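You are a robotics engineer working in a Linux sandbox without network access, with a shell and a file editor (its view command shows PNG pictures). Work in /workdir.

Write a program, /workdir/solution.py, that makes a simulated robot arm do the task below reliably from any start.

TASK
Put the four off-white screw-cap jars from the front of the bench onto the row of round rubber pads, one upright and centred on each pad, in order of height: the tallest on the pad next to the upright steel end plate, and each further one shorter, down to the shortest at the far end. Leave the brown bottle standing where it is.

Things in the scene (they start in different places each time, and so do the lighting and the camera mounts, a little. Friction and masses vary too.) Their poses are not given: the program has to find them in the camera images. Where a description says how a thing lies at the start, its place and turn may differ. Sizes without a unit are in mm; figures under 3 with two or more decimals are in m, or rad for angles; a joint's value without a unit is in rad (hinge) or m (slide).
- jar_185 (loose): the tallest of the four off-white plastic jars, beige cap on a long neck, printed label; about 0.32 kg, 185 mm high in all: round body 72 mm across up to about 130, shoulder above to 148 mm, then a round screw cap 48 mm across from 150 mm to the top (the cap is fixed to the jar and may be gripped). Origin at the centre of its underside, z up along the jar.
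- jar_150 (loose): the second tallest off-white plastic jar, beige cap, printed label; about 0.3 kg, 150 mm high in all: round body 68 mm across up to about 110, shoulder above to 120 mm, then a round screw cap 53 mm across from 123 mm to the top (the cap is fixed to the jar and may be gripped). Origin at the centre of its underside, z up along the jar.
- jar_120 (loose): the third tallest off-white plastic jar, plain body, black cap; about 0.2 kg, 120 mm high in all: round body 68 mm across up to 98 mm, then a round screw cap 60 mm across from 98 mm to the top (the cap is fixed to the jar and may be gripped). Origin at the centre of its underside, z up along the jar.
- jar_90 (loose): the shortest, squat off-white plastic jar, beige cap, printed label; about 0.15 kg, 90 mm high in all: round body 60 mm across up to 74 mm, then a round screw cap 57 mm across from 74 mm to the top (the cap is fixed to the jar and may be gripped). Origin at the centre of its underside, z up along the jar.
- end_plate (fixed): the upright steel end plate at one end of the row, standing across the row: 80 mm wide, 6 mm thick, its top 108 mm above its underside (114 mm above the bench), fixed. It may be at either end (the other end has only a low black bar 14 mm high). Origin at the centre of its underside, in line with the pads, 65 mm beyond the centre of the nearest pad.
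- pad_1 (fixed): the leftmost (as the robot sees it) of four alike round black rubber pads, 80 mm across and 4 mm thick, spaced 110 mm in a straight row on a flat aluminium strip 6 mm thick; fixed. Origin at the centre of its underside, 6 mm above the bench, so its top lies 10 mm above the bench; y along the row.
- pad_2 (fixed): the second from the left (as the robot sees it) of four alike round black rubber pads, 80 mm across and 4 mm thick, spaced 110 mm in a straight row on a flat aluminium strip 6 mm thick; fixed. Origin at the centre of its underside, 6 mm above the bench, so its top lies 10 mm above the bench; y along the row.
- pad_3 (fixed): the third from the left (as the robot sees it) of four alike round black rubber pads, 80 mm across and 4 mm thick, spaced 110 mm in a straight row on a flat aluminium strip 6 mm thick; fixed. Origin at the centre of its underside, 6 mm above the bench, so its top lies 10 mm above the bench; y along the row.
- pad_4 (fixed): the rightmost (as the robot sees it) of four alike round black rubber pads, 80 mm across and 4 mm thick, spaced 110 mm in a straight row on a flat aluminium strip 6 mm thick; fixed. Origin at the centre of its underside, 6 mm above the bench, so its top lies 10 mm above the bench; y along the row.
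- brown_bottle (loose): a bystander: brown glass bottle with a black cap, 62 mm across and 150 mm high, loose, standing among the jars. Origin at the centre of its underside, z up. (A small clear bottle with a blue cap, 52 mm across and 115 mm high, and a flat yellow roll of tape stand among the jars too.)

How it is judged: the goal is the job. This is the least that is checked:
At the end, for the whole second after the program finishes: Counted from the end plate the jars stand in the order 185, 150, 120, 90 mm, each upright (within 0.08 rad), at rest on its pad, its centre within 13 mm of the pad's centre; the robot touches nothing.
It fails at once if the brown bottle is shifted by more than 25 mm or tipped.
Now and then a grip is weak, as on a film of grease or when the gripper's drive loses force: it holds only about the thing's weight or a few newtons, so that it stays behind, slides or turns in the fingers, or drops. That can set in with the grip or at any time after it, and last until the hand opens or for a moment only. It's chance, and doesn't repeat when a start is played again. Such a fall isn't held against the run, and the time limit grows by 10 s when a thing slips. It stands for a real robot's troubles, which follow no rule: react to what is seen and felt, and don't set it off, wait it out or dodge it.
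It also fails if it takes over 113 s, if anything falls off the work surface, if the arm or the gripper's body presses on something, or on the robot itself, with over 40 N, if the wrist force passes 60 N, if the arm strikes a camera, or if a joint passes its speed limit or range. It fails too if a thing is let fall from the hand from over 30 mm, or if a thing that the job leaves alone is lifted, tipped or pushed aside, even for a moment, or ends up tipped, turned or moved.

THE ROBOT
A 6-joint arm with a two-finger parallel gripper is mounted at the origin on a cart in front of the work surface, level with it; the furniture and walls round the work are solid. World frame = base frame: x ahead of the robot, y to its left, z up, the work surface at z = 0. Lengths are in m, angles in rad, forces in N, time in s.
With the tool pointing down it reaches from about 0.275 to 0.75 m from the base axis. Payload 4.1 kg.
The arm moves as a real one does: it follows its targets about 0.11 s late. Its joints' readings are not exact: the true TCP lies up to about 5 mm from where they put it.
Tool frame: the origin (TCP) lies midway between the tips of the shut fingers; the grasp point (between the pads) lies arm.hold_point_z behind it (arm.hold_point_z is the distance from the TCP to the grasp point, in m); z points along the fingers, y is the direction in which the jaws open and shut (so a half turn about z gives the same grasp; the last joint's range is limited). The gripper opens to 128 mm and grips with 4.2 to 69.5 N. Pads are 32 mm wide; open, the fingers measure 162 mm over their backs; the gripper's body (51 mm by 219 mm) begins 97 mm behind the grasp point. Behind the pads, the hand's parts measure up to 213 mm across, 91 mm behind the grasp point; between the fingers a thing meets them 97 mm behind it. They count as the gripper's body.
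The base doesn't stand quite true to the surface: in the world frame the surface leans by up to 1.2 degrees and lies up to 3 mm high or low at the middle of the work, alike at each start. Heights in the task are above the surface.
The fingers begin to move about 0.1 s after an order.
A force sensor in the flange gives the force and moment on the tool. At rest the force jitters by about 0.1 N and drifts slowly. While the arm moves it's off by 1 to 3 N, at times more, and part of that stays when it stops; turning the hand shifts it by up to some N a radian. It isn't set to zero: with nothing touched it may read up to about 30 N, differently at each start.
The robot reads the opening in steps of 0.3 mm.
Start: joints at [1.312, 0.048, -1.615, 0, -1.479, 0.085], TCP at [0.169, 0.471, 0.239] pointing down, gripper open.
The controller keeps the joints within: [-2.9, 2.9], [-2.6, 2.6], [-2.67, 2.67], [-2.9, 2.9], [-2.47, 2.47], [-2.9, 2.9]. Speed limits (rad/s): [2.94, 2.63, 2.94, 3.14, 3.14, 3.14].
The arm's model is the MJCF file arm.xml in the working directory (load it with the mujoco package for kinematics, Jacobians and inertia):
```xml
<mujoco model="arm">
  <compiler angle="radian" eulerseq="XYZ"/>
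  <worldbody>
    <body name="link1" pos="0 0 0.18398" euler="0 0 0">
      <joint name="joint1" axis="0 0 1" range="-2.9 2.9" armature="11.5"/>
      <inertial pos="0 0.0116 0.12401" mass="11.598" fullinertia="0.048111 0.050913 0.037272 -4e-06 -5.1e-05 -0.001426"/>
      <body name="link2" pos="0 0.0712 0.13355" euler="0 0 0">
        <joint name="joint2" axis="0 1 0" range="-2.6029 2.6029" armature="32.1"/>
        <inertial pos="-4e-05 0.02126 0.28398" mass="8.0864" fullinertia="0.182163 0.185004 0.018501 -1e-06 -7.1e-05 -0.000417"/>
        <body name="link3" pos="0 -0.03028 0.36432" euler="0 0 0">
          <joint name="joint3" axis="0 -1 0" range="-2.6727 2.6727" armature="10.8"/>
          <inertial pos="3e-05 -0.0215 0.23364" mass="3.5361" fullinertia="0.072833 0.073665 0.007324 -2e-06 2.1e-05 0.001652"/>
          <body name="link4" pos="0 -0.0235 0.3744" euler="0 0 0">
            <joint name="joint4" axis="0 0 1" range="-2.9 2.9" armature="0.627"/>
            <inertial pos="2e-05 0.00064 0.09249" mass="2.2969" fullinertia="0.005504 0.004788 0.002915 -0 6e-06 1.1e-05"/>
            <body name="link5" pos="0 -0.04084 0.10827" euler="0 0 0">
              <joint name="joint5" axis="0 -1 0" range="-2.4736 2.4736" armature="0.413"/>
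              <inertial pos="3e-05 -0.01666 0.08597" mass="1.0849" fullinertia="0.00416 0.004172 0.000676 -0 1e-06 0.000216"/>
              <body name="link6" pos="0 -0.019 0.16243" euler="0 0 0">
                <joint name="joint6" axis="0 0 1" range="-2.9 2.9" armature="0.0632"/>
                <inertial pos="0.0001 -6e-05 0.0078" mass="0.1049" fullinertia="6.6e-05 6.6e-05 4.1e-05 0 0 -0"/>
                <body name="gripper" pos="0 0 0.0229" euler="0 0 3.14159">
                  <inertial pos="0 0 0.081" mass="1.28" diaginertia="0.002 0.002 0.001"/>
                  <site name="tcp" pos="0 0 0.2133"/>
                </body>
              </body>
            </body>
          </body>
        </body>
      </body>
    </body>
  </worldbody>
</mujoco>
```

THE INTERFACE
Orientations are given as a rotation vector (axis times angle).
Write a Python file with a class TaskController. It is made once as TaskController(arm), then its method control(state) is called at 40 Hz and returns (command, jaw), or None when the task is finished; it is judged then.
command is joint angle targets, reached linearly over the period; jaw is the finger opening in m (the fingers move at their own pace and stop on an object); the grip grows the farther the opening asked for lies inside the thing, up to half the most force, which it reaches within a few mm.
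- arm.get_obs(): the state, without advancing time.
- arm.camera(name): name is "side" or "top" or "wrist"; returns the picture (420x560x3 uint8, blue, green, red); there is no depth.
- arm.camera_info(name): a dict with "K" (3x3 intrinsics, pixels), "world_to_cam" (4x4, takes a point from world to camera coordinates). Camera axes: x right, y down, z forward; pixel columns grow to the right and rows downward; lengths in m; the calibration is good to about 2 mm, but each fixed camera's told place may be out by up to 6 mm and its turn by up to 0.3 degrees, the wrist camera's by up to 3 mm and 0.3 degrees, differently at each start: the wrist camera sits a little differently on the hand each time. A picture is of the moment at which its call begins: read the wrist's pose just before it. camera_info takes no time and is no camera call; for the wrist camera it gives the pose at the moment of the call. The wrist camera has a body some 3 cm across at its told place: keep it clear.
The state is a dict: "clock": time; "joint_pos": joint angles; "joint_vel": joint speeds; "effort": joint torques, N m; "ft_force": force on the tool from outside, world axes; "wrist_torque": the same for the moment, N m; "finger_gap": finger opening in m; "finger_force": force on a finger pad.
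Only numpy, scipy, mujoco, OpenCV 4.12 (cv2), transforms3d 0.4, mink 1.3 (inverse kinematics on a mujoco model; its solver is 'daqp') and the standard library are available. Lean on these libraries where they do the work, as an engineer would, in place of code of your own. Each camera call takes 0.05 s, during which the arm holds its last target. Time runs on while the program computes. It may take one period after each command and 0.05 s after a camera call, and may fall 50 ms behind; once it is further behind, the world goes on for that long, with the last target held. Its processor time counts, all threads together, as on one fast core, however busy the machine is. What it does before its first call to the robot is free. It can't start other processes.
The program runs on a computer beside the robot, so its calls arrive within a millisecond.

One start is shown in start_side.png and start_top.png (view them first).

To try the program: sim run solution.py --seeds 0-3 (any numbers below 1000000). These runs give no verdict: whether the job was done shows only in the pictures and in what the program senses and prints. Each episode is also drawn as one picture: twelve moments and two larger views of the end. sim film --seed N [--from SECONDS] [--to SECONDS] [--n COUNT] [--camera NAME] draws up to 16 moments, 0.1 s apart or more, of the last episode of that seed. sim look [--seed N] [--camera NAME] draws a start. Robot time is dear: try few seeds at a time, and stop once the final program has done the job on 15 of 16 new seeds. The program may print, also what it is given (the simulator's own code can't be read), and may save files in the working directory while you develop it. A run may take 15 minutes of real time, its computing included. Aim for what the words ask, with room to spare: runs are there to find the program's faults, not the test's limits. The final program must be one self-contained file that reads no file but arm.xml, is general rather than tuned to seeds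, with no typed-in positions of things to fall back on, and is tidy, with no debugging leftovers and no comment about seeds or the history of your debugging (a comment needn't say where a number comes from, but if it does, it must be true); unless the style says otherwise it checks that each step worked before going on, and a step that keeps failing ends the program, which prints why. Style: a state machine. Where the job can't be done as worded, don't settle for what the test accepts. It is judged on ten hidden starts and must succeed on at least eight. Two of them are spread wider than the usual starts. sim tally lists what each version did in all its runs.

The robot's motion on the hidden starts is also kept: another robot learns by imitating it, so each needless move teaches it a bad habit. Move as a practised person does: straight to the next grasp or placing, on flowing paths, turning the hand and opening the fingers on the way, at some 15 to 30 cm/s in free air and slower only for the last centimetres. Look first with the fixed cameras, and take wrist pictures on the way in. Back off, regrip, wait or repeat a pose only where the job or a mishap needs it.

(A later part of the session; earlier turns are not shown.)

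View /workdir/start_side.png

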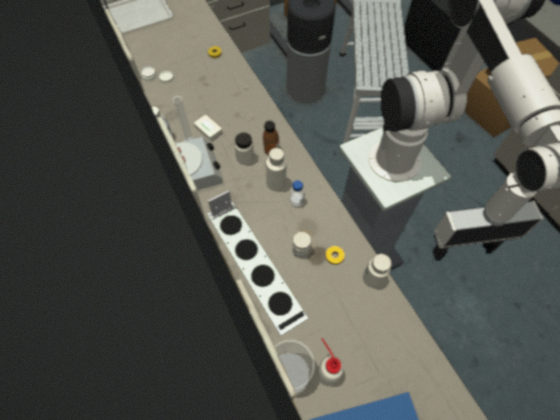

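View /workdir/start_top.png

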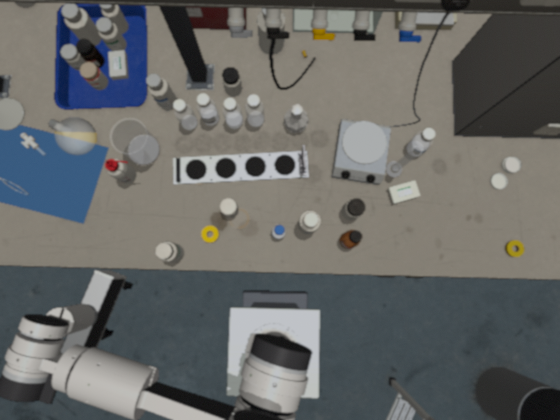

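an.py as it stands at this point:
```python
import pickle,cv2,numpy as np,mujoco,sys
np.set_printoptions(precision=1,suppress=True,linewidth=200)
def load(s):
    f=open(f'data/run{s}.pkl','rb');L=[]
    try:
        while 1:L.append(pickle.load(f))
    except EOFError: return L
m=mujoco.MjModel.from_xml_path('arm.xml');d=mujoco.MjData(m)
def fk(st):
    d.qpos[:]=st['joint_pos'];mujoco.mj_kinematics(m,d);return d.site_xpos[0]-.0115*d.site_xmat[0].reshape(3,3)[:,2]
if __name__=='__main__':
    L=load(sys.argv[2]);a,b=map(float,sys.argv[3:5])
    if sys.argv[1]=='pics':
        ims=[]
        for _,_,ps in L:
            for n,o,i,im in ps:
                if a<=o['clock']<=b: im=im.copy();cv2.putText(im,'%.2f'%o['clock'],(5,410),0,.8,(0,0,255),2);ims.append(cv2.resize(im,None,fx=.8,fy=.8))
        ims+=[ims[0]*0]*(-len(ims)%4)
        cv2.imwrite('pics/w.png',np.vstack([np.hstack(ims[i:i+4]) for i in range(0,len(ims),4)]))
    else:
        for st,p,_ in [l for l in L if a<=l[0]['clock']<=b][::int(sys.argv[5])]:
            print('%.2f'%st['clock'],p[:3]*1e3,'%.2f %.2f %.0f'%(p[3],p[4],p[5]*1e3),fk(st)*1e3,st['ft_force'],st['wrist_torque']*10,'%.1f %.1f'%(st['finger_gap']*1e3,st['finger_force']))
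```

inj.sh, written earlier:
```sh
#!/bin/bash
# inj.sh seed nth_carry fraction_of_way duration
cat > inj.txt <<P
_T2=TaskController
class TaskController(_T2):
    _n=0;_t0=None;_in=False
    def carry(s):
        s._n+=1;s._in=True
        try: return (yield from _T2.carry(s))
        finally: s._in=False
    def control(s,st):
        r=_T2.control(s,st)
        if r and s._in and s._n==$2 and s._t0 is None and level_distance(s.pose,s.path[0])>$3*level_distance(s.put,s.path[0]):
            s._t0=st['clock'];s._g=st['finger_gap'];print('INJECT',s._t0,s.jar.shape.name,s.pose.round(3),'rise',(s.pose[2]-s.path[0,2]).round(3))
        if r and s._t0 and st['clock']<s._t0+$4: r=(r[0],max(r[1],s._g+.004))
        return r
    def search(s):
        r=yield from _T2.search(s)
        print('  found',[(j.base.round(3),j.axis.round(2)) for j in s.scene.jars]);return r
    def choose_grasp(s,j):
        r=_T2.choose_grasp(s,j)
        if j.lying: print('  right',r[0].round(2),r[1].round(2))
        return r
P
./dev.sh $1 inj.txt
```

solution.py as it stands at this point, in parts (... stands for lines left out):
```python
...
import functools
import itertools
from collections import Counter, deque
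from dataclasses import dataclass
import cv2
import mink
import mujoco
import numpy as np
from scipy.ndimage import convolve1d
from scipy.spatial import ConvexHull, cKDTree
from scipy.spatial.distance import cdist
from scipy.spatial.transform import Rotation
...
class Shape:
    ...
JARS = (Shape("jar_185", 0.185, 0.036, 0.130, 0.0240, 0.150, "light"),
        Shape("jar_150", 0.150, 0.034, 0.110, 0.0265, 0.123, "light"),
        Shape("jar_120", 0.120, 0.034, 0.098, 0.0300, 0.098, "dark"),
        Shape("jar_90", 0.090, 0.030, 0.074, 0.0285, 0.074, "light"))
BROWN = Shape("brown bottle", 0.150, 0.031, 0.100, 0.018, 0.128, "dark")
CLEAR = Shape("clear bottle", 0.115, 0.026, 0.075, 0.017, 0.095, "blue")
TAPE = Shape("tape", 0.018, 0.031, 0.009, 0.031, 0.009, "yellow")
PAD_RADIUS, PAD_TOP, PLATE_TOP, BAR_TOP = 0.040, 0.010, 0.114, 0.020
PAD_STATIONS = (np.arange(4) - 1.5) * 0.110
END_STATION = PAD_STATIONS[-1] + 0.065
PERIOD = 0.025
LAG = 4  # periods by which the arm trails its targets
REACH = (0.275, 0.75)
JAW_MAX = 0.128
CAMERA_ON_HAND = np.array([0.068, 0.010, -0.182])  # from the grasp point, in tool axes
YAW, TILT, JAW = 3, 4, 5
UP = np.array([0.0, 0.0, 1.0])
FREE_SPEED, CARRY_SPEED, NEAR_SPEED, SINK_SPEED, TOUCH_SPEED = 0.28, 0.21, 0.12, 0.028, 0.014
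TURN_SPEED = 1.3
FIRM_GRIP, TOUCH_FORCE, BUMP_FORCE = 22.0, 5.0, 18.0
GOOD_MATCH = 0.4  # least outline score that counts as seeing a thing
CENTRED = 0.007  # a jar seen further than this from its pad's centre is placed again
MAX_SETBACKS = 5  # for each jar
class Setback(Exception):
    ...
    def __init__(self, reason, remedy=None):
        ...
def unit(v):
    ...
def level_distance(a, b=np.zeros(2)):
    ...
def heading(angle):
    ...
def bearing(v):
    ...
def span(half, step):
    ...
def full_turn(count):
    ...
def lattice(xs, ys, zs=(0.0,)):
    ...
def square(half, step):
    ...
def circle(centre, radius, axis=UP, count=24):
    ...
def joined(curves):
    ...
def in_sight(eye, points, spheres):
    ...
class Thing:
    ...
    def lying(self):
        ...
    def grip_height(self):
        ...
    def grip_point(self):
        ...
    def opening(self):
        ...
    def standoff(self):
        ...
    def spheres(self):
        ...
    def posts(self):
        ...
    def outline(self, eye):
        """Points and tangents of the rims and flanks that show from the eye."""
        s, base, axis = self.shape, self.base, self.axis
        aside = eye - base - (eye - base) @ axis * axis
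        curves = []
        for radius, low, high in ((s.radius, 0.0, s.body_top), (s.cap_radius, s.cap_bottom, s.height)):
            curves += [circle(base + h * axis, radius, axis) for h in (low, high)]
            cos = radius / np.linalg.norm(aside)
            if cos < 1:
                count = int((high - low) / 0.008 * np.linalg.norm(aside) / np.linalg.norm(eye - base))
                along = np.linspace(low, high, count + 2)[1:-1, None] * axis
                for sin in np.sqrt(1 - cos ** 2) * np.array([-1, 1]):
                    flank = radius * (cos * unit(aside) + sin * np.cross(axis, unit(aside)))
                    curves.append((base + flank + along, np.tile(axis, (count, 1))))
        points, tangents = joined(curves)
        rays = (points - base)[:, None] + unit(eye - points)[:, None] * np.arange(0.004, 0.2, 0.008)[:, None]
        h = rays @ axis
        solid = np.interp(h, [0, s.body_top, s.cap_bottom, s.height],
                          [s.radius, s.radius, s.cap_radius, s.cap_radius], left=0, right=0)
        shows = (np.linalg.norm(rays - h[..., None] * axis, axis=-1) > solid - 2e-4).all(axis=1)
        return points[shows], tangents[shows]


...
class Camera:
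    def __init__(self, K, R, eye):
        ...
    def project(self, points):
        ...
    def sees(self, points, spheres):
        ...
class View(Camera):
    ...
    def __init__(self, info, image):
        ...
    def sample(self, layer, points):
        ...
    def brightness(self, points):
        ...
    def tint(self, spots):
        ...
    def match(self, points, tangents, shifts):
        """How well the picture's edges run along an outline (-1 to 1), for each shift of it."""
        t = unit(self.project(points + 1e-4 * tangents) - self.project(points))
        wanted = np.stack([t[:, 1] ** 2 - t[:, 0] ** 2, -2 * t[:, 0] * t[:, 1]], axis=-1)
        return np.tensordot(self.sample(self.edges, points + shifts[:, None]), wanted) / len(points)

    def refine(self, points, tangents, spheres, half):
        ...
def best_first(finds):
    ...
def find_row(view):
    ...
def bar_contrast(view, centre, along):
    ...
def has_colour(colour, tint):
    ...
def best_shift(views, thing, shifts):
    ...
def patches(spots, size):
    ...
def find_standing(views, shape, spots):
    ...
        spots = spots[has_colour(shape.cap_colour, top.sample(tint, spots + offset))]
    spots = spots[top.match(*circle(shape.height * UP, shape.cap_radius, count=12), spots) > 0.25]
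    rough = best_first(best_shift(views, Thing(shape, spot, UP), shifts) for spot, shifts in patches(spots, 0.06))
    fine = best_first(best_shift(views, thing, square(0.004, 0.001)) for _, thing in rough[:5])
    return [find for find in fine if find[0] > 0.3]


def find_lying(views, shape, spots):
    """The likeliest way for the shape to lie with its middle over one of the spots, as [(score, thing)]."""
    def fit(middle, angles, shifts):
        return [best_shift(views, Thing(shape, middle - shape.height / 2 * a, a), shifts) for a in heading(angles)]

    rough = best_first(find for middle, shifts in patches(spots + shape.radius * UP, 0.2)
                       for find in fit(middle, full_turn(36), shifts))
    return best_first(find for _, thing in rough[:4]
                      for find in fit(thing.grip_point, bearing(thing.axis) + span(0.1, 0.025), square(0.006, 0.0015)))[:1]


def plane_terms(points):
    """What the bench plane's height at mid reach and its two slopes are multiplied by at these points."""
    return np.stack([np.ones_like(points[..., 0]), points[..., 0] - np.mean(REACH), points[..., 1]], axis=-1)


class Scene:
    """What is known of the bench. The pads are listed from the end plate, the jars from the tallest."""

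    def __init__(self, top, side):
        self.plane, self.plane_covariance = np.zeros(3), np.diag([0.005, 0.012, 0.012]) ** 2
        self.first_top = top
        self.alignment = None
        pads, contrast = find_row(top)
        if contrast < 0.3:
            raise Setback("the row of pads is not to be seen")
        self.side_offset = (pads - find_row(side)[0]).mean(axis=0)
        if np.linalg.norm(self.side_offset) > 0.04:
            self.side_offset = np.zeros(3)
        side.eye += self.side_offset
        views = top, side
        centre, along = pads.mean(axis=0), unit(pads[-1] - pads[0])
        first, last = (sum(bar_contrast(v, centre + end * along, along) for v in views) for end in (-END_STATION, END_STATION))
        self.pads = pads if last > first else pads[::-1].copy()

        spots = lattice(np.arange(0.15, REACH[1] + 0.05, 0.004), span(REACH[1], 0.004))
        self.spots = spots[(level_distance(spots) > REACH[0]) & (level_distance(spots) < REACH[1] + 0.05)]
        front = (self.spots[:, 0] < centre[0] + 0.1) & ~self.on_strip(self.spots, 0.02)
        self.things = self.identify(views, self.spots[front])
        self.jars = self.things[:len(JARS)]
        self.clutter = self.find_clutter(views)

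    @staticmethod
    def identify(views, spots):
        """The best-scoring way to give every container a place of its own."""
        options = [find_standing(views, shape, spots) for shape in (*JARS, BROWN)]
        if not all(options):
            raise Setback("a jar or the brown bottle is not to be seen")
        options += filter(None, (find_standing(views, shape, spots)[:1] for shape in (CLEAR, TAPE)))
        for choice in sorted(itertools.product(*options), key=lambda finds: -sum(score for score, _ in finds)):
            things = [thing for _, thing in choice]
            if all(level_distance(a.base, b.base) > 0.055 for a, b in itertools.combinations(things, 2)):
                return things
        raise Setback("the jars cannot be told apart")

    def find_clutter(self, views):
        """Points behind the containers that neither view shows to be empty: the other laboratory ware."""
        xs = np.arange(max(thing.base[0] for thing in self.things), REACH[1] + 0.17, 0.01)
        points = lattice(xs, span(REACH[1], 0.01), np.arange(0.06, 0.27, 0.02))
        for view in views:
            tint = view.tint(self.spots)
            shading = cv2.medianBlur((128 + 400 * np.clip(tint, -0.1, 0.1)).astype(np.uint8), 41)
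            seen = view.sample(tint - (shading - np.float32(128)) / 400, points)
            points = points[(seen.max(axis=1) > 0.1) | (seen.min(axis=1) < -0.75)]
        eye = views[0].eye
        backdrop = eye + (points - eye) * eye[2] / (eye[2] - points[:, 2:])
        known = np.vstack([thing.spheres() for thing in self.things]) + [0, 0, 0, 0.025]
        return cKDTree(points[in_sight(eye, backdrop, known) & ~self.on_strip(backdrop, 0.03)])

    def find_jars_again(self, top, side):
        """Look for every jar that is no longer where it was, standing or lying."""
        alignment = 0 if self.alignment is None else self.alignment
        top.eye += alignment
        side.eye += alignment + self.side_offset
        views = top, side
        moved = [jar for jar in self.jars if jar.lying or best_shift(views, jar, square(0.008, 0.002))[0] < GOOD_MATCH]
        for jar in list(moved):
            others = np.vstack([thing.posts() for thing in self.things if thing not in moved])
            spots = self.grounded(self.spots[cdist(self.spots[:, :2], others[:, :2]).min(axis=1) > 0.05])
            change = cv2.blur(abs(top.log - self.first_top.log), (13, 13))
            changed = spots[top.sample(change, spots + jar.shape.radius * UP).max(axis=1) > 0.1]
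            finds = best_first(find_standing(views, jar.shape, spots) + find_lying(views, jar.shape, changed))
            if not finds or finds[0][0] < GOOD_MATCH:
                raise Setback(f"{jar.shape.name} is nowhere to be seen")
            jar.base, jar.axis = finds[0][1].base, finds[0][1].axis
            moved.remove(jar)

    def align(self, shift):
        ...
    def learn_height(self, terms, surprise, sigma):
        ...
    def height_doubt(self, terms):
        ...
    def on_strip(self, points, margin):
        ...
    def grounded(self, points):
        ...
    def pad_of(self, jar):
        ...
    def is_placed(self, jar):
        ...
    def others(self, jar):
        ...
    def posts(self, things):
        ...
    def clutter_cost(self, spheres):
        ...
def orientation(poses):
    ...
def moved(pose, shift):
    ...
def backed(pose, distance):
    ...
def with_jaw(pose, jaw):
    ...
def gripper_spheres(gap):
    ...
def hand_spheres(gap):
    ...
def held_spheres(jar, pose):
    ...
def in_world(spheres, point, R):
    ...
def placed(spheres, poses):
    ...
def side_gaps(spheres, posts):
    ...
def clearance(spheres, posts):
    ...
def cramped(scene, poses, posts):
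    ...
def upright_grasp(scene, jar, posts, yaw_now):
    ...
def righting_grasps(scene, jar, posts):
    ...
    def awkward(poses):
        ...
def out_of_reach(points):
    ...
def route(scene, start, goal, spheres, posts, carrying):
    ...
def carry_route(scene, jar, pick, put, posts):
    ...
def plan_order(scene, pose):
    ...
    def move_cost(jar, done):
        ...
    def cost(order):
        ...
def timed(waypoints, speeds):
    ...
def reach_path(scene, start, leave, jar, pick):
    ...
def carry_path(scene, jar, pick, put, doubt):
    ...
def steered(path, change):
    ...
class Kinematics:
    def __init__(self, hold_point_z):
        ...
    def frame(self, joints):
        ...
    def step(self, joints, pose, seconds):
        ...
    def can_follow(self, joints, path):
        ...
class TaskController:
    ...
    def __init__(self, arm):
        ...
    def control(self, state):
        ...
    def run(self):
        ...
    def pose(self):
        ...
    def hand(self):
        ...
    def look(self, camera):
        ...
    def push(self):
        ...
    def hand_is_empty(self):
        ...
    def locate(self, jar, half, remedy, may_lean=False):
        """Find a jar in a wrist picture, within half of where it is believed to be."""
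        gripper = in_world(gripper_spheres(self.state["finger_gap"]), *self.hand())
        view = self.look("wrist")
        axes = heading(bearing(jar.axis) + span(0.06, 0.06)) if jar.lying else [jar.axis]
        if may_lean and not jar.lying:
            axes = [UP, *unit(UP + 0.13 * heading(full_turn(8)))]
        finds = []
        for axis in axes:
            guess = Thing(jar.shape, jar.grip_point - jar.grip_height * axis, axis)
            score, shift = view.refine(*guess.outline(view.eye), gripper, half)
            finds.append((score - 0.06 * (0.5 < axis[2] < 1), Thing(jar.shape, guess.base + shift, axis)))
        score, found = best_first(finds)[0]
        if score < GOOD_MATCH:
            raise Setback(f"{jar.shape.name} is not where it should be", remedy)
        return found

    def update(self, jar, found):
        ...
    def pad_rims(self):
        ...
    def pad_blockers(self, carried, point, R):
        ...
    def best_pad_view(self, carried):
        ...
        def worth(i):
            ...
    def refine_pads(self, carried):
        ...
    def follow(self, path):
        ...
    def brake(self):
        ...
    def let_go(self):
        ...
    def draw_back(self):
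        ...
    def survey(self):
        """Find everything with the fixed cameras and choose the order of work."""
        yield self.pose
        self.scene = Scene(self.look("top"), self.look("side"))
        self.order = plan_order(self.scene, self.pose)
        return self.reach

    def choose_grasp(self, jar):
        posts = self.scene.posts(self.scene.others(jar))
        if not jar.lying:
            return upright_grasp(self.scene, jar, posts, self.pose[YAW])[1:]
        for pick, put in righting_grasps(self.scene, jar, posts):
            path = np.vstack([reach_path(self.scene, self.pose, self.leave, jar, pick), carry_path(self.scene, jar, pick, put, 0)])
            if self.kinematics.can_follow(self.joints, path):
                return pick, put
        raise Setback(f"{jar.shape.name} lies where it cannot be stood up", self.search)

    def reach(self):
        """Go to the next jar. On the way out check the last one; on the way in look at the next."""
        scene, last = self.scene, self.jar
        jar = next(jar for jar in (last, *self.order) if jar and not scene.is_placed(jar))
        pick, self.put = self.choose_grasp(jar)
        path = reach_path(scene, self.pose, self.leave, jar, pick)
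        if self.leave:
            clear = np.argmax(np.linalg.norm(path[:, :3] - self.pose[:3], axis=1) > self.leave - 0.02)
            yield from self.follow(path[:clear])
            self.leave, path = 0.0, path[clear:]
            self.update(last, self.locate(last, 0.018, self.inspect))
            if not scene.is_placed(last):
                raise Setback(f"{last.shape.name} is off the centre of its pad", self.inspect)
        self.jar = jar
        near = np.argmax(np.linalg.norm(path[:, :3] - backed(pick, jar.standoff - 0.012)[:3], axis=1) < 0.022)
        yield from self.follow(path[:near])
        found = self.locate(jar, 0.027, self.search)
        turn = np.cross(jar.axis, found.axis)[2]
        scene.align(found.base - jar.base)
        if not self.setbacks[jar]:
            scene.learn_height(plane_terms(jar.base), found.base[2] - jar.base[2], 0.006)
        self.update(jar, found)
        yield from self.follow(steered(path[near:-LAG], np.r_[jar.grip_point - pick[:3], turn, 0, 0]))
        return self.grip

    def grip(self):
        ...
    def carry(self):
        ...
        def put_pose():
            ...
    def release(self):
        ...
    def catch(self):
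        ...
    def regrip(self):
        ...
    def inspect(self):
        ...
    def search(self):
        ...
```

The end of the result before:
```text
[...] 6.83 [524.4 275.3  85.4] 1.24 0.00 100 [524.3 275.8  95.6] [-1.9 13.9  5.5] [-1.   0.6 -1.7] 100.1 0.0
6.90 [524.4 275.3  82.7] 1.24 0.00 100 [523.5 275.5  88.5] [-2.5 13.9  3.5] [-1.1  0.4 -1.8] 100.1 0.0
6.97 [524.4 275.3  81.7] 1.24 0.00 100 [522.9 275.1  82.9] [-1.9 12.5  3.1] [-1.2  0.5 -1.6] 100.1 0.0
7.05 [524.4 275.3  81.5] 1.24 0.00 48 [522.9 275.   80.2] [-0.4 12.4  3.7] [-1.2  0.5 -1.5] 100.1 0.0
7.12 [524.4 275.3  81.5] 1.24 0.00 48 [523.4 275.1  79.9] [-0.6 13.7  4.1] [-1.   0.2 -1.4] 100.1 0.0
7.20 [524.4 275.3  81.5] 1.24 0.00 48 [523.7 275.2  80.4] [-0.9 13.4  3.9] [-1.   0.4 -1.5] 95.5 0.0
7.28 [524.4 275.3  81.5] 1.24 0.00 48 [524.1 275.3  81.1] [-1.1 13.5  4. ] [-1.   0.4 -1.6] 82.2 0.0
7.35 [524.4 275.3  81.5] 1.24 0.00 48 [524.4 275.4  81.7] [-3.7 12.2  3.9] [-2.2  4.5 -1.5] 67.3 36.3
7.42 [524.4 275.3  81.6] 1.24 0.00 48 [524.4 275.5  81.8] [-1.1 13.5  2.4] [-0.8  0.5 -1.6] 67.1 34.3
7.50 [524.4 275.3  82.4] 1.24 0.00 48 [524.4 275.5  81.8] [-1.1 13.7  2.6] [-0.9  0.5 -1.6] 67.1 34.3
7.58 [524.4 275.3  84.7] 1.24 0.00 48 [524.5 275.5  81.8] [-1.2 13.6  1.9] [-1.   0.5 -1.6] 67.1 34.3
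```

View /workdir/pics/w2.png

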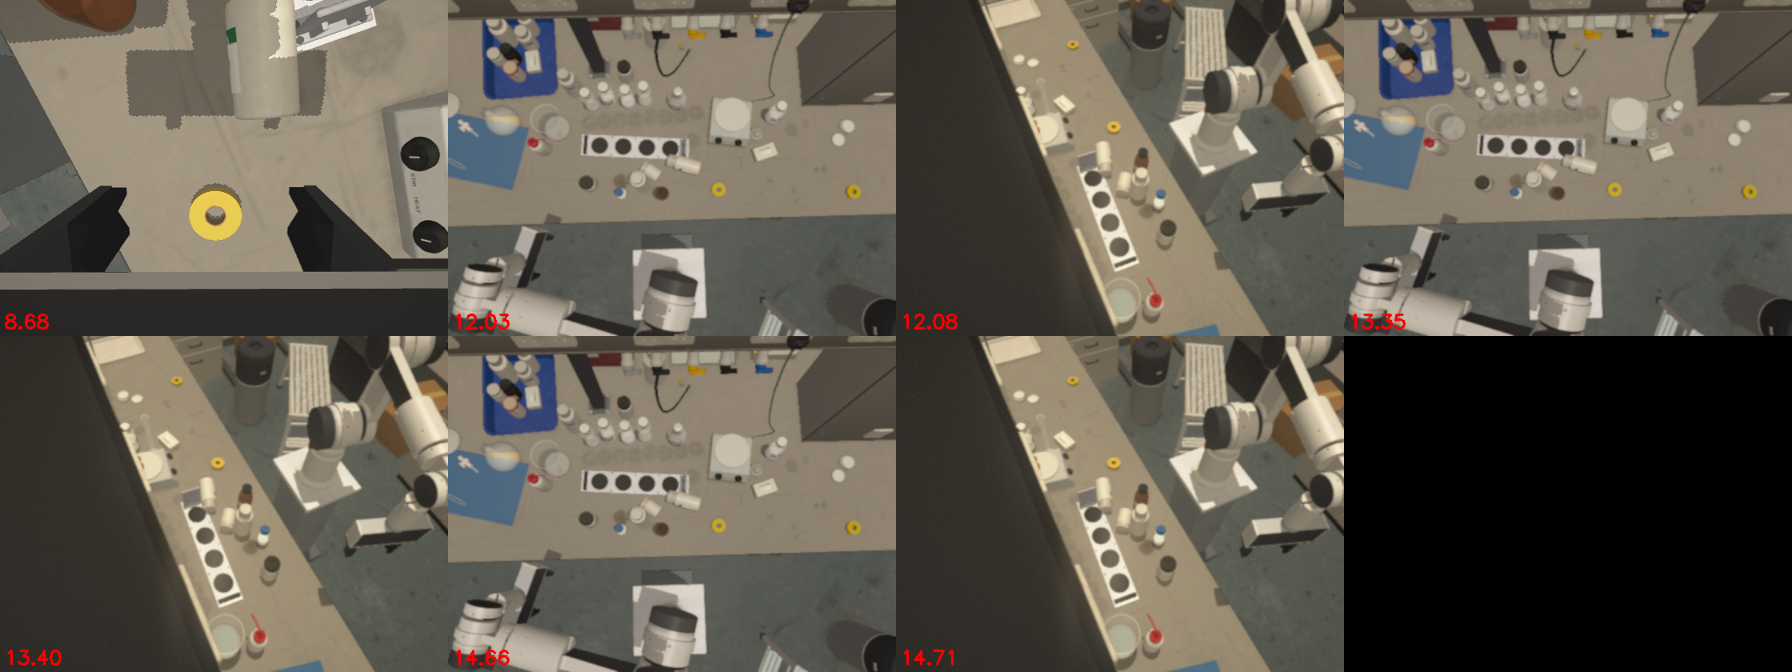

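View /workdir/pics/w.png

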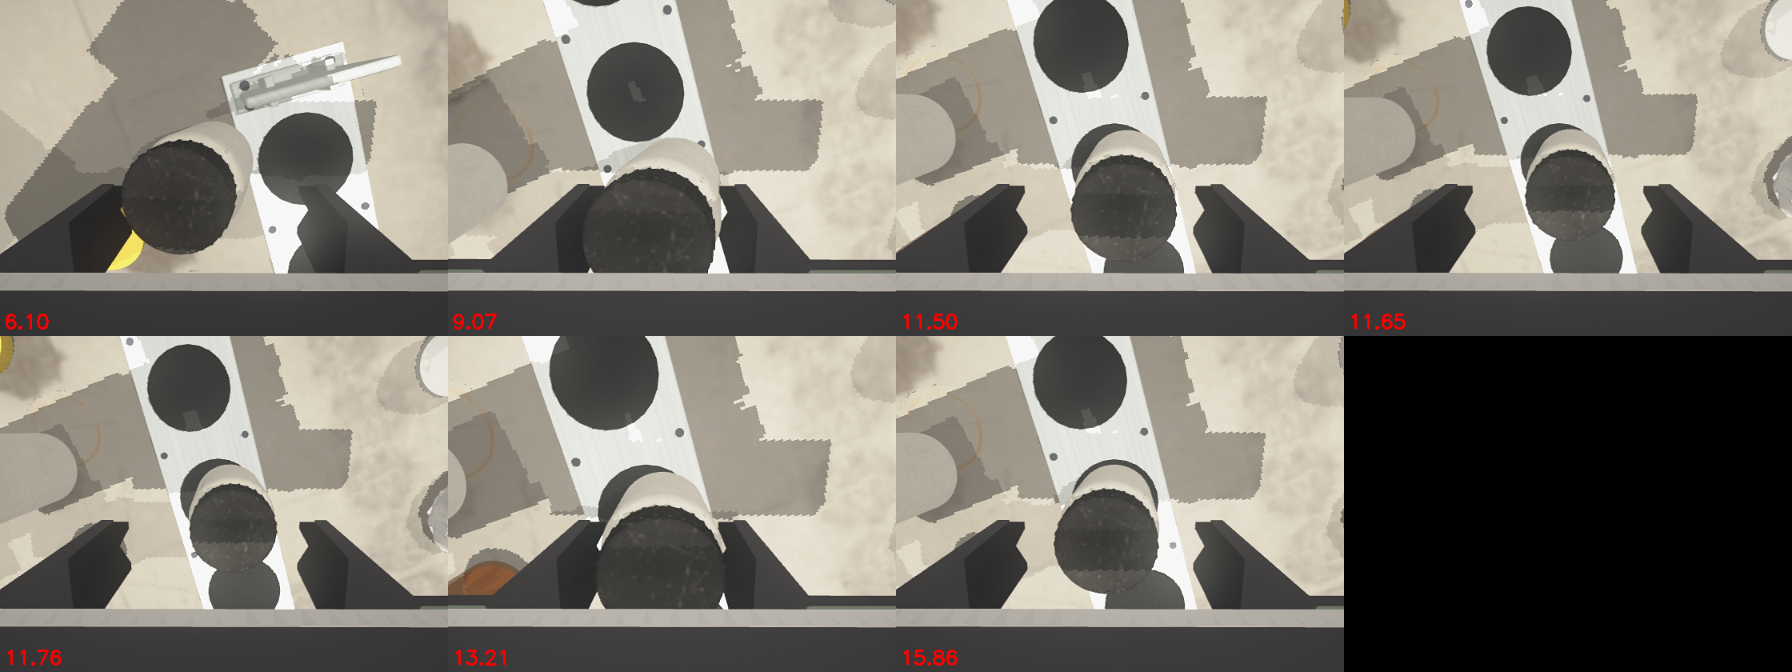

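```bash
cd /workdir; cat > t5.py <<'E'
from solution import *
from an import load
import sys,time
np.set_printoptions(precision=3,suppress=True,linewidth=200)
P=[p for l in load(sys.argv[1]) for p in l[2] if p[0]!='wrist']
V=lambda p:View(p[2],p[3])
sc=Scene(V(P[0]),V(P[1]));top,side=V(P[2]),V(P[3]);side.eye+=sc.side_offset;views=top,side
print([round(best_shift(views,j,square(.008,.002))[0],2) for j in sc.jars])
spots=sc.grounded(sc.spots);change = cv2.blur(abs(top.log - sc.first_top.log), (13, 13))
ims=[cv2.resize(p[3],None,fx=4,fy=4,interpolation=cv2.INTER_CUBIC) for p in P[2:4]]
for j in sc.jars:
    ch=spots[top.sample(change, spots + j.shape.radius * UP).max(axis=1) > 0.1];t=time.process_time()
    f=find_lying(views,j.shape,ch);print(j.shape.name,len(ch),time.process_time()-t,[(round(a,2),b.base,b.axis) for a,b in f],[(round(a,2),b.base) for a,b in find_standing(views,j.shape,spots)])
    if j.shape.name in sys.argv[2:]:
      for v,im in zip(views,ims):
        for q in v.project(f[0][1].outline(v.eye)[0]): cv2.circle(im,tuple(((q+.5)*4).astype(int)),1,(0,0,255),-1)
cv2.imwrite('pics/w.png',np.hstack([ims[0][500:1200,700:1500],ims[1][550:1250,800:1500]]))
E
OMP_NUM_THREADS=1 python t5.py A jar_150 jar_90
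```

View /workdir/pics/w.png

```text
[np.float64(0.66), np.float64(0.03), np.float64(0.8), np.float64(0.06)]
jar_185 1679 0.591349945 [(np.float64(0.27), array([0.436, 0.158, 0.036]), array([ 0.782, -0.623,  0.   ]))] [(np.float64(0.66), array([0.456, 0.124, 0.   ])), (np.float64(0.55), array([0.454, 0.128, 0.   ])), (np.float64(0.3), array([0.482, 0.057, 0.   ]))]
jar_150 1686 0.5482999609999999 [(np.float64(0.35), array([ 0.536, -0.039,  0.034]), array([-0.246, -0.969,  0.   ]))] [(np.float64(0.58), array([0.453, 0.119, 0.   ]))]
jar_120 1686 0.5312981690000003 [(np.float64(0.36), array([0.472, 0.039, 0.034]), array([0.584, 0.812, 0.   ]))] [(np.float64(0.8), array([0.449, 0.345, 0.   ])), (np.float64(0.73), array([0.398, 0.028, 0.   ])), (np.float64(0.41), array([0.594, 0.085, 0.01 ])), (np.float64(0.4), array([0.599, 0.184, 0.01 ])), (np.float64(0.37), array([0.609, 0.286, 0.01 ]))]
jar_90 1690 0.49578351200000004 [(np.float64(0.44), array([ 0.529, -0.077,  0.03 ]), array([-0.295, -0.956,  0.   ]))] [(np.float64(0.46), array([0.463, 0.124, 0.   ])), (np.float64(0.41), array([0.492, 0.06 , 0.   ])), (np.float64(0.31), array([ 0.673, -0.223,  0.   ]))]
```

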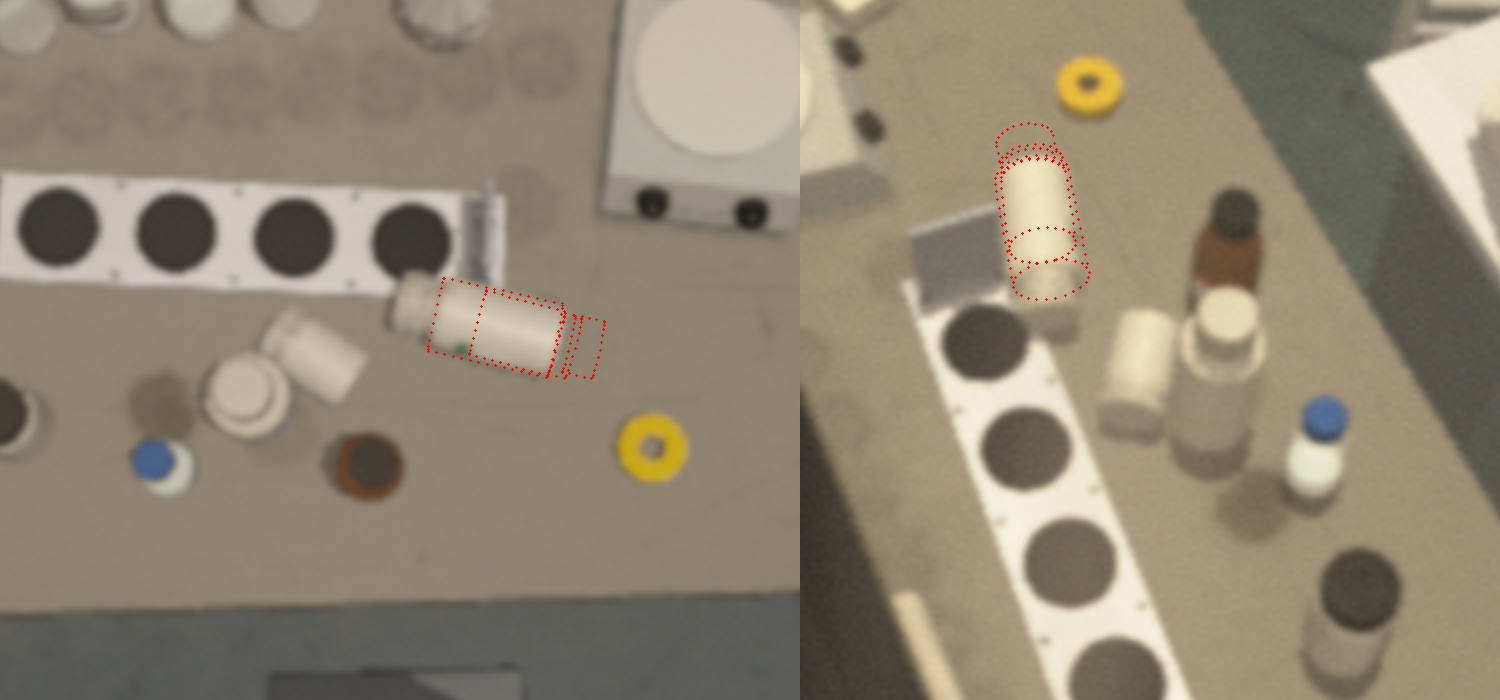

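```bash
cd /workdir; cat > rep.py <<'E'
class S:
    def __enter__(s): s.t=open('solution.py').read(); return s
    def __call__(s,a,b):
        assert s.t.count(a)==1,(s.t.count(a),a)
        s.t=s.t.replace(a,b)
    def between(s,a,b,new):
        i=s.t.index(a);j=s.t.index(b,i);s.t=s.t[:i]+new+s.t[j:]
    def __exit__(s,e,*_):
        if e is None: open('solution.py','w').write(s.t)
E
python - <<'E'
from rep import S
with S() as r:
    r('''        t = unit(self.project(points + 1e-4 * tangents) - self.project(points))
        wanted = np.stack([t[:, 1] ** 2 - t[:, 0] ** 2, -2 * t[:, 0] * t[:, 1]], axis=-1)
        return np.tensordot(self.sample(self.edges, points + shifts[:, None]), wanted) / len(points)
''','''        u, v = (self.project(points + 1e-4 * tangents) - self.project(points)).T
        length = np.hypot(u, v) + 1e-9
        wanted = np.c_[v * v - u * u, -2 * u * v] / length[:, None]
        return np.tensordot(self.sample(self.edges, points + shifts[:, None]), wanted) / length.sum()
''')
    r('''            curves += [circle(base + h * axis, radius, axis) for h in (low, high)]
''','''            rims = [low] if self.lying and high == s.body_top else [low, high]  # side on, the shoulder shows no edge
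            curves += [circle(base + h * axis, radius, axis) for h in rims]
''')
    r.between('def find_lying','def plane_terms','''def find_lying(views, shape, spots):
    """The likeliest ways for the shape to lie with its middle over one of the spots, as (score, thing)."""
    def fit(middle, angles, shifts):
        return [best_shift(views, Thing(shape, middle - shape.height / 2 * a, a), shifts) for a in heading(angles)]

    rough = best_first(find for middle, shifts in patches(spots + shape.radius * UP, 0.12)
                       for find in fit(middle, full_turn(30), shifts))
    return [best_first(fit(thing.grip_point, bearing(thing.axis) + span(0.1, 0.05), square(0.006, 0.002)))[0]
            for _, thing in rough[:12]]


''')
    r.between('        for jar in list(moved):','    def align','''        change = cv2.blur(abs(top.log - self.first_top.log), (9, 9))
        others = np.vstack([thing.spheres() for thing in self.things if thing not in moved])
        spots = self.grounded(self.spots[cdist(self.spots[:, :2], others[:, :2]).min(axis=1) > 0.05])

        def changed(points):
            return top.sample(change, points).max(axis=1) > 0.08

        def finds(jar):
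            """Outline score, with a bonus for covering what has changed since the start."""
            lying = find_lying(views, jar.shape, spots[changed(spots + jar.shape.radius * UP)])
            along = np.linspace(0.05, 0.95, 10)[:, None] * jar.shape.height
            scored = [(score + 0.2 * changed(t.base + along * t.axis).mean(), t)
                      for score, t in find_standing(views, jar.shape, spots) + lying]
            return [find for find in scored if find[0] > 0.5]

        for jar, found in zip(moved, best_arrangement([finds(jar) for jar in moved])):
            jar.base, jar.axis = found.base, found.axis

''')
    r.between('    @staticmethod\n    def identify','    def find_clutter','')
    r('''        self.things = self.identify(views, self.spots[front])
''','''        needed = [find_standing(views, shape, self.spots[front]) for shape in (*JARS, BROWN)]
        extra = [find_standing(views, shape, self.spots[front])[:1] for shape in (CLEAR, TAPE)]
        self.things = best_arrangement(needed + [finds for finds in extra if finds])
''')
    r('def plane_terms','''def best_arrangement(options):
    """One thing from each list of finds: the best-scoring choice in which no two overlap."""
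    for choice in sorted(itertools.product(*options), key=lambda finds: -sum(score for score, _ in finds)):
        feet = [thing.posts()[:, :2] for _, thing in choice]
        if all(cdist(a, b).min() > 0.05 for a, b in itertools.combinations(feet, 2)):
            return [thing for _, thing in choice]
    raise Setback("the fixed cameras do not show every jar and the brown bottle")


def plane_terms''')
E
cat > t5.py <<'E'
import solution
from solution import *
from an import load
import sys,time
np.set_printoptions(precision=3,suppress=True,linewidth=200)
P=[p for l in load(sys.argv[1]) for p in l[2] if p[0]!='wrist']
V=lambda p:View(p[2],p[3])
sc=Scene(V(P[0]),V(P[1]));views=V(P[2]),V(P[3])
def ba(o):
    for f in o: print(f[0][1].shape.name if f else None,*['%.2f%s%.2f'%(a,b.grip_point[:2],bearing(b.axis)) for a,b in best_first(f)[:9]])
    return best_arrangement(o)
solution.best_arrangement=ba
t=time.process_time();sc.find_jars_again(*views);print(time.process_time()-t)
ims=[cv2.resize(p[3],None,fx=4,fy=4,interpolation=cv2.INTER_CUBIC) for p in P[2:4]]
for j in sc.jars:
      for v,im in zip(views,ims):
        for q in v.project(j.outline(v.eye)[0]): cv2.circle(im,tuple(((q+.5)*4).astype(int)),1,(0,0,255),-1)
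      if j.lying: print(j.shape.name,len(righting_grasps(sc,j,sc.posts(sc.others(j)))))
cv2.imwrite('pics/w.png',np.hstack([ims[0][400:1300,500:1700],ims[1][400:1300,700:1700]]))
E
OMP_NUM_THREADS=1 python t5.py A
```

View /workdir/pics/w.png

```text
jar_150 0.63[ 0.53 -0.08]1.26 0.61[ 0.524 -0.078]1.37 0.55[ 0.532 -0.08 ]1.15 0.54[ 0.518 -0.108]-1.73 0.54[ 0.518 -0.108]-1.83 0.53[ 0.522 -0.106]-1.99
jar_90 0.68[0.504 0.07 ]0.95 0.68[0.504 0.07 ]0.94 0.65[ 0.516 -0.118]-1.83 0.65[0.504 0.07 ]-2.14 0.64[0.504 0.07 ]-2.20 0.63[ 0.518 -0.118]-1.99 0.59[0.492 0.06 ]0.00 0.59[ 0.516 -0.118]-1.73 0.57[0.504 0.068]0.73
1.06641304
jar_150 0
jar_90 0
```

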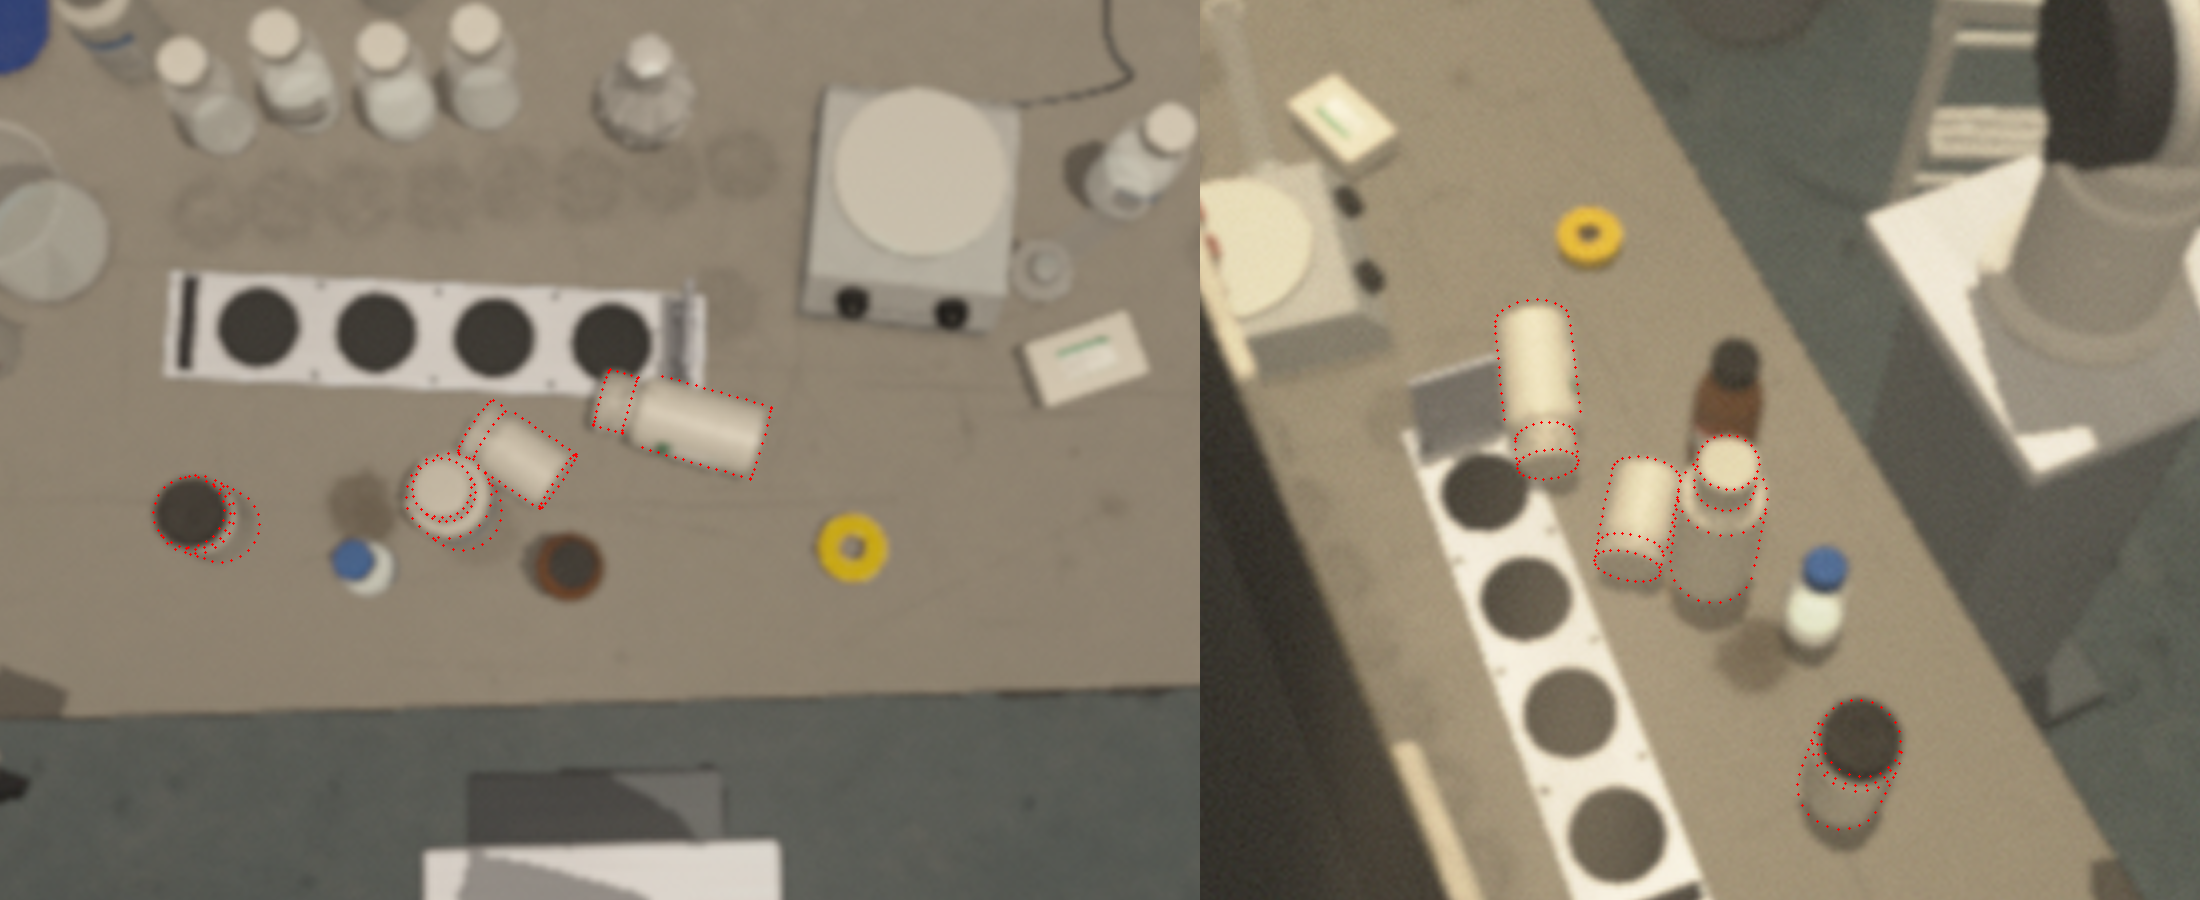

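```bash
cd /workdir; python - <<'E'
from rep import S
with S() as r:
    r.between('    def choose_grasp','    def reach(self)','''    def choose_grasp(self):
        """The first unfinished jar that can be taken, with its pick and put poses."""
        scene = self.scene
        for jar in sorted(self.order, key=lambda jar: jar is not self.jar):
            if scene.is_placed(jar):
                continue
            posts = scene.posts(scene.others(jar))
            if not jar.lying:
                return jar, *upright_grasp(scene, jar, posts, self.pose[YAW])[1:]
            for pick, put in righting_grasps(scene, jar, posts):
                paths = reach_path(scene, self.pose, self.leave, jar, pick), carry_path(scene, jar, pick, put, 0)
                if self.kinematics.can_follow(self.joints, np.vstack(paths)):
                    return jar, pick, put
        raise Setback("a fallen jar lies where the hand has no room to stand it up", self.search)

''')
    r('''        jar = next(jar for jar in (last, *self.order) if jar and not scene.is_placed(jar))
        pick, self.put = self.choose_grasp(jar)
''','''        jar, pick, self.put = self.choose_grasp()
''')
    r('''        axes = heading(bearing(jar.axis) + span(0.06, 0.06)) if jar.lying else [jar.axis]
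        if may_lean and not jar.lying:
            axes = [UP, *unit(UP + 0.13 * heading(full_turn(8)))]
''','''        if jar.lying:
            axes = heading(bearing(jar.axis) + np.r_[span(0.1, 0.05), np.pi + span(0.1, 0.05)])
        else:
            axes = [UP, *unit(UP + 0.13 * heading(full_turn(8)))] if may_lean else [jar.axis]
''')
    r('''        turn = np.cross(jar.axis, found.axis)[2]
''','''        if found.axis @ jar.axis < 0:
            raise Setback(f"{jar.shape.name} lies the other way round", self.inspect)
        turn = np.cross(jar.axis, found.axis)[2]
''')
t=open('inj.sh').read()
t=t.replace("choose_grasp(s,j)","choose_grasp(s)").replace("if j.lying: print('  right',r[0].round(2),r[1].round(2))","if r[0].lying: print('  right',r[1].round(2),r[2].round(2))")
open('inj.sh','w').write(t)
E
./inj.sh 8 1 0.15 0.6; ./inj.sh 5 3 0.3 0.6; ./inj.sh 12 3 0.3 0.6
```

```text
seed 8: stopped at 27.31 s: the force at the wrist passed 60 N (27.31 s, 1.52 s of it while the program computed)
  : {'wrist_N': 61.65, 'joint_speed': 0.7}
      2.57 jar_120 [0.534 0.396 0.   ] 0.85 [ 4.3 -0.5  2.1]  
    INJECT 4.7167 jar_120 [0.549 0.337 0.204 1.237 0.    0.048] rise 0.12
    4.9 s, carry: the grip on jar_120 is failing
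      miss [0.2  0.22 0.2  0.2  0.22 0.2  0.2  0.16 0.2 ]
    6.0 s, inspect: jar_120 is not where it should be
      found [(array([0.433, 0.109, 0.001]), array([0., 0., 1.])), (array([ 0.55 , -0.179,  0.   ]), array([0., 0., 1.])), (array([0.35 , 0.477, 0.035]), array([-0.89, -0.45,  0.  ])), (array([ 0.445, -0.387,  0.   ]), array([0., 0., 1.]))]
      right [0.3  0.45 0.04 0.47 0.6  0.1 ] [ 0.65  0.02  0.07  2.03 -0.97  0.1 ]
      9.95 jar_120 [0.35  0.477 0.035] 0.76 [ 3.6 -7.3 -9.1] [-0.89 -0.45  0.  ] 
      touch -0.7 rise 162 padscore 0.88 [-0.8 -1.5  2.8]
      17.20 jar_120 [0.654 0.015 0.009] 0.78 [ 1.4 -7.3 -0.1]  PADERR 7.5
    17.2 s, reach: jar_120 is off the centre of its pad
      17.35 jar_120 [0.655 0.008 0.009] 0.77 [ 0.  -1.1 -1. ]  PADERR 8.6
      19.07 jar_120 [0.655 0.007 0.009] 0.80 [-3.   4.  -1.9]  PADERR 4.7
      touch 0.4 rise 23 padscore 0.95 [-2.1 -2.8  3.9]
      22.94 jar_120 [0.651 0.015 0.008] 0.70 [-1.3  0.6  0.6]  PADERR 1.5
      24.74 jar_90 [ 0.445 -0.387 -0.003] 0.73 [-5.7 -1.3 -8.4]  
    27.2 s, carry: jar_90 bumped into something
seed 8 drawn, picture: /workdir/pics/film_45_8.png
1 run
seed 5: ran (45.77 s, 7.79 s of it while the program computed)
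  : {'wrist_N': 17.17, 'joint_speed': 0.42}
      3.10 jar_120 [0.52  0.078 0.   ] 0.71 [ 0.2 -6.7 -7.6]  
      touch 2.1 rise 33 padscore 0.97 [-2.5 10.5  5.6]
      7.25 jar_120 [0.65  0.155 0.01 ] 0.80 [-1.5  1.8 -3.8]  PADERR 2.3
      8.03 jar_185 [ 0.503  0.288 -0.001] 0.85 [  3.7   8.6 -10.7]  
      touch -3.5 rise 34 padscore 0.98 [-4.7  7.9 10.9]
      14.20 jar_185 [ 0.641 -0.064  0.006] 0.77 [ 0.8 -0.9 -3.8]  PADERR 1.2
      15.82 jar_150 [ 0.414 -0.402 -0.01 ] 0.62 [-1.8 -2.6 -5.7]  
    INJECT 18.525 jar_150 [ 0.476 -0.261  0.226  1.112  0.     0.041] rise 0.142
    18.7 s, carry: the grip on jar_150 is failing
      miss [0.11 0.14 0.12 0.13 0.14 0.13 0.13 0.12 0.11]
    19.8 s, inspect: jar_150 is not where it should be
      found [(array([ 0.642, -0.065,  0.005]), array([0., 0., 1.])), (array([ 0.504, -0.203,  0.027]), array([0.97, 0.26, 0.  ])), (array([0.649, 0.157, 0.008]), array([0., 0., 1.])), (array([ 0.496, -0.074, -0.006]), array([0., 0., 1.]))]
      26.99 jar_90 [ 0.496 -0.074 -0.006] 0.68 [ 1.5  6.4 -3.8]  
      touch -0.1 rise 38 padscore 0.98 [-5.1 10.6 12.6]
    32.1 s, reach: a fallen jar lies where the hand has no room to stand it up
      found [(array([ 0.642, -0.065,  0.005]), array([0., 0., 1.])), (array([ 0.504, -0.203,  0.027]), array([0.97, 0.26, 0.  ])), (array([0.649, 0.157, 0.008]), array([0., 0., 1.])), (array([0.655, 0.265, 0.01 ]), array([0., 0., 1.]))]
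    35.7 s, reach: a fallen jar lies where the hand has no room to stand it up
      found [(array([ 0.642, -0.065,  0.005]), array([0., 0., 1.])), (array([ 0.504, -0.203,  0.027]), array([0.97, 0.26, 0.  ])), (array([0.649, 0.157, 0.008]), array([0., 0., 1.])), (array([0.655, 0.265, 0.01 ]), array([0., 0., 1.]))]
    37.6 s, reach: a fallen jar lies where the hand has no room to stand it up
      found [(array([ 0.642, -0.065,  0.005]), array([0., 0., 1.])), (array([ 0.504, -0.203,  0.027]), array([0.97, 0.26, 0.  ])), (array([0.649, 0.157, 0.008]), array([0., 0., 1.])), (array([0.655, 0.265, 0.01 ]), array([0., 0., 1.]))]
    39.5 s, reach: a fallen jar lies where the hand has no room to stand it up
      found [(array([ 0.642, -0.065,  0.005]), array([0., 0., 1.])), (array([ 0.504, -0.203,  0.027]), array([0.97, 0.26, 0.  ])), (array([0.649, 0.157, 0.008]), array([0., 0., 1.])), (array([0.655, 0.265, 0.01 ]), array([0., 0., 1.]))]
    41.3 s, reach: a fallen jar lies where the hand has no room to stand it up
      found [(array([ 0.642, -0.065,  0.005]), array([0., 0., 1.])), (array([ 0.504, -0.203,  0.027]), array([0.97, 0.26, 0.  ])), (array([0.649, 0.157, 0.008]), array([0., 0., 1.])), (array([0.655, 0.265, 0.01 ]), array([0., 0., 1.]))]
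    43.1 s, reach: a fallen jar lies where the hand has no room to stand it up
    Giving up after repeated setbacks: a fallen jar lies where the hand has no room to stand it up.
seed 5 drawn, picture: /workdir/pics/film_46_5.png
1 run
seed 12: ran (44.23 s, 5.1 s of it while the program computed)
  : {'wrist_N': 17.98, 'joint_speed': 0.29}
      2.52 jar_90 [0.42  0.168 0.   ] 0.70 [ 1.9 -5.5 -4.6]  
      touch 2.6 rise 33 padscore 0.98 [-1.6 10.5  8. ]
      6.90 jar_90 [0.546 0.284 0.011] 0.65 [0.7 0.8 0.7]  PADERR 1.1
      7.75 jar_120 [0.418 0.467 0.001] 0.67 [-0.1 -3.3  0.5]  
      touch -1.4 rise 73 padscore 0.98 [-2.2  7.6 11.4]
      14.00 jar_120 [0.538 0.173 0.01 ] 0.76 [-1.5 -0.3 -2.9]  PADERR 1.5
      15.97 jar_185 [ 0.344 -0.328 -0.007] 0.69 [-9.3 -6.9 -6.7]  
    INJECT 18.3 jar_185 [ 0.391 -0.248  0.194  1.361  0.     0.036] rise 0.088
    18.4 s, carry: the grip on jar_185 is failing
      miss [0.27 0.19 0.2  0.23 0.24 0.24 0.21 0.21 0.2 ]
    20.3 s, inspect: jar_185 is not where it should be
      found [(array([0.554, 0.323, 0.046]), array([-0.15, -0.99,  0.  ])), (array([ 0.55 , -0.251, -0.006]), array([0., 0., 1.])), (array([0.536, 0.173, 0.009]), array([0., 0., 1.])), (array([0.546, 0.285, 0.011]), array([0., 0., 1.]))]
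      27.69 jar_150 [ 0.55  -0.251 -0.006] 0.70 [-7.5 -5.3 -5.7]  
      touch 0.2 rise 36 padscore 0.98 [-2.8  9.4 13.5]
    32.7 s, reach: a fallen jar lies where the hand has no room to stand it up
      found [(array([0.556, 0.323, 0.047]), array([-0.15, -0.99,  0.  ])), (array([0.53 , 0.064, 0.008]), array([0., 0., 1.])), (array([0.536, 0.173, 0.01 ]), array([0., 0., 1.])), (array([0.546, 0.285, 0.011]), array([0., 0., 1.]))]
    36.3 s, reach: a fallen jar lies where the hand has no room to stand it up
      found [(array([0.552, 0.321, 0.047]), array([-0.15, -0.99,  0.  ])), (array([0.53 , 0.064, 0.008]), array([0., 0., 1.])), (array([0.536, 0.173, 0.01 ]), array([0., 0., 1.])), (array([0.546, 0.285, 0.011]), array([0., 0., 1.]))]
    37.7 s, reach: a fallen jar lies where the hand has no room to stand it up
      found [(array([0.552, 0.321, 0.047]), array([-0.15, -0.99,  0.  ])), (array([0.53 , 0.064, 0.008]), array([0., 0., 1.])), (array([0.536, 0.173, 0.01 ]), array([0., 0., 1.])), (array([0.546, 0.285, 0.011]), array([0., 0., 1.]))]
    39.1 s, reach: a fallen jar lies where the hand has no room to stand it up
      found [(array([0.55 , 0.324, 0.047]), array([-0.1 , -0.99,  0.  ])), (array([0.53 , 0.064, 0.008]), array([0., 0., 1.])), (array([0.536, 0.173, 0.01 ]), array([0., 0., 1.])), (array([0.546, 0.285, 0.011]), array([0., 0., 1.]))]
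    40.5 s, reach: a fallen jar lies where the hand has no room to stand it up
      found [(array([0.552, 0.321, 0.047]), array([-0.15, -0.99,  0.  ])), (array([0.53 , 0.064, 0.008]), array([0., 0., 1.])), (array([0.536, 0.173, 0.01 ]), array([0., 0., 1.])), (array([0.546, 0.285, 0.011]), array([0., 0., 1.]))]
    42.0 s, reach: a fallen jar lies where the hand has no room to stand it up
    Giving up after repeated setbacks: a fallen jar lies where the hand has no room to stand it up.
seed 12 drawn, picture: /workdir/pics/film_47_12.png
1 run
```

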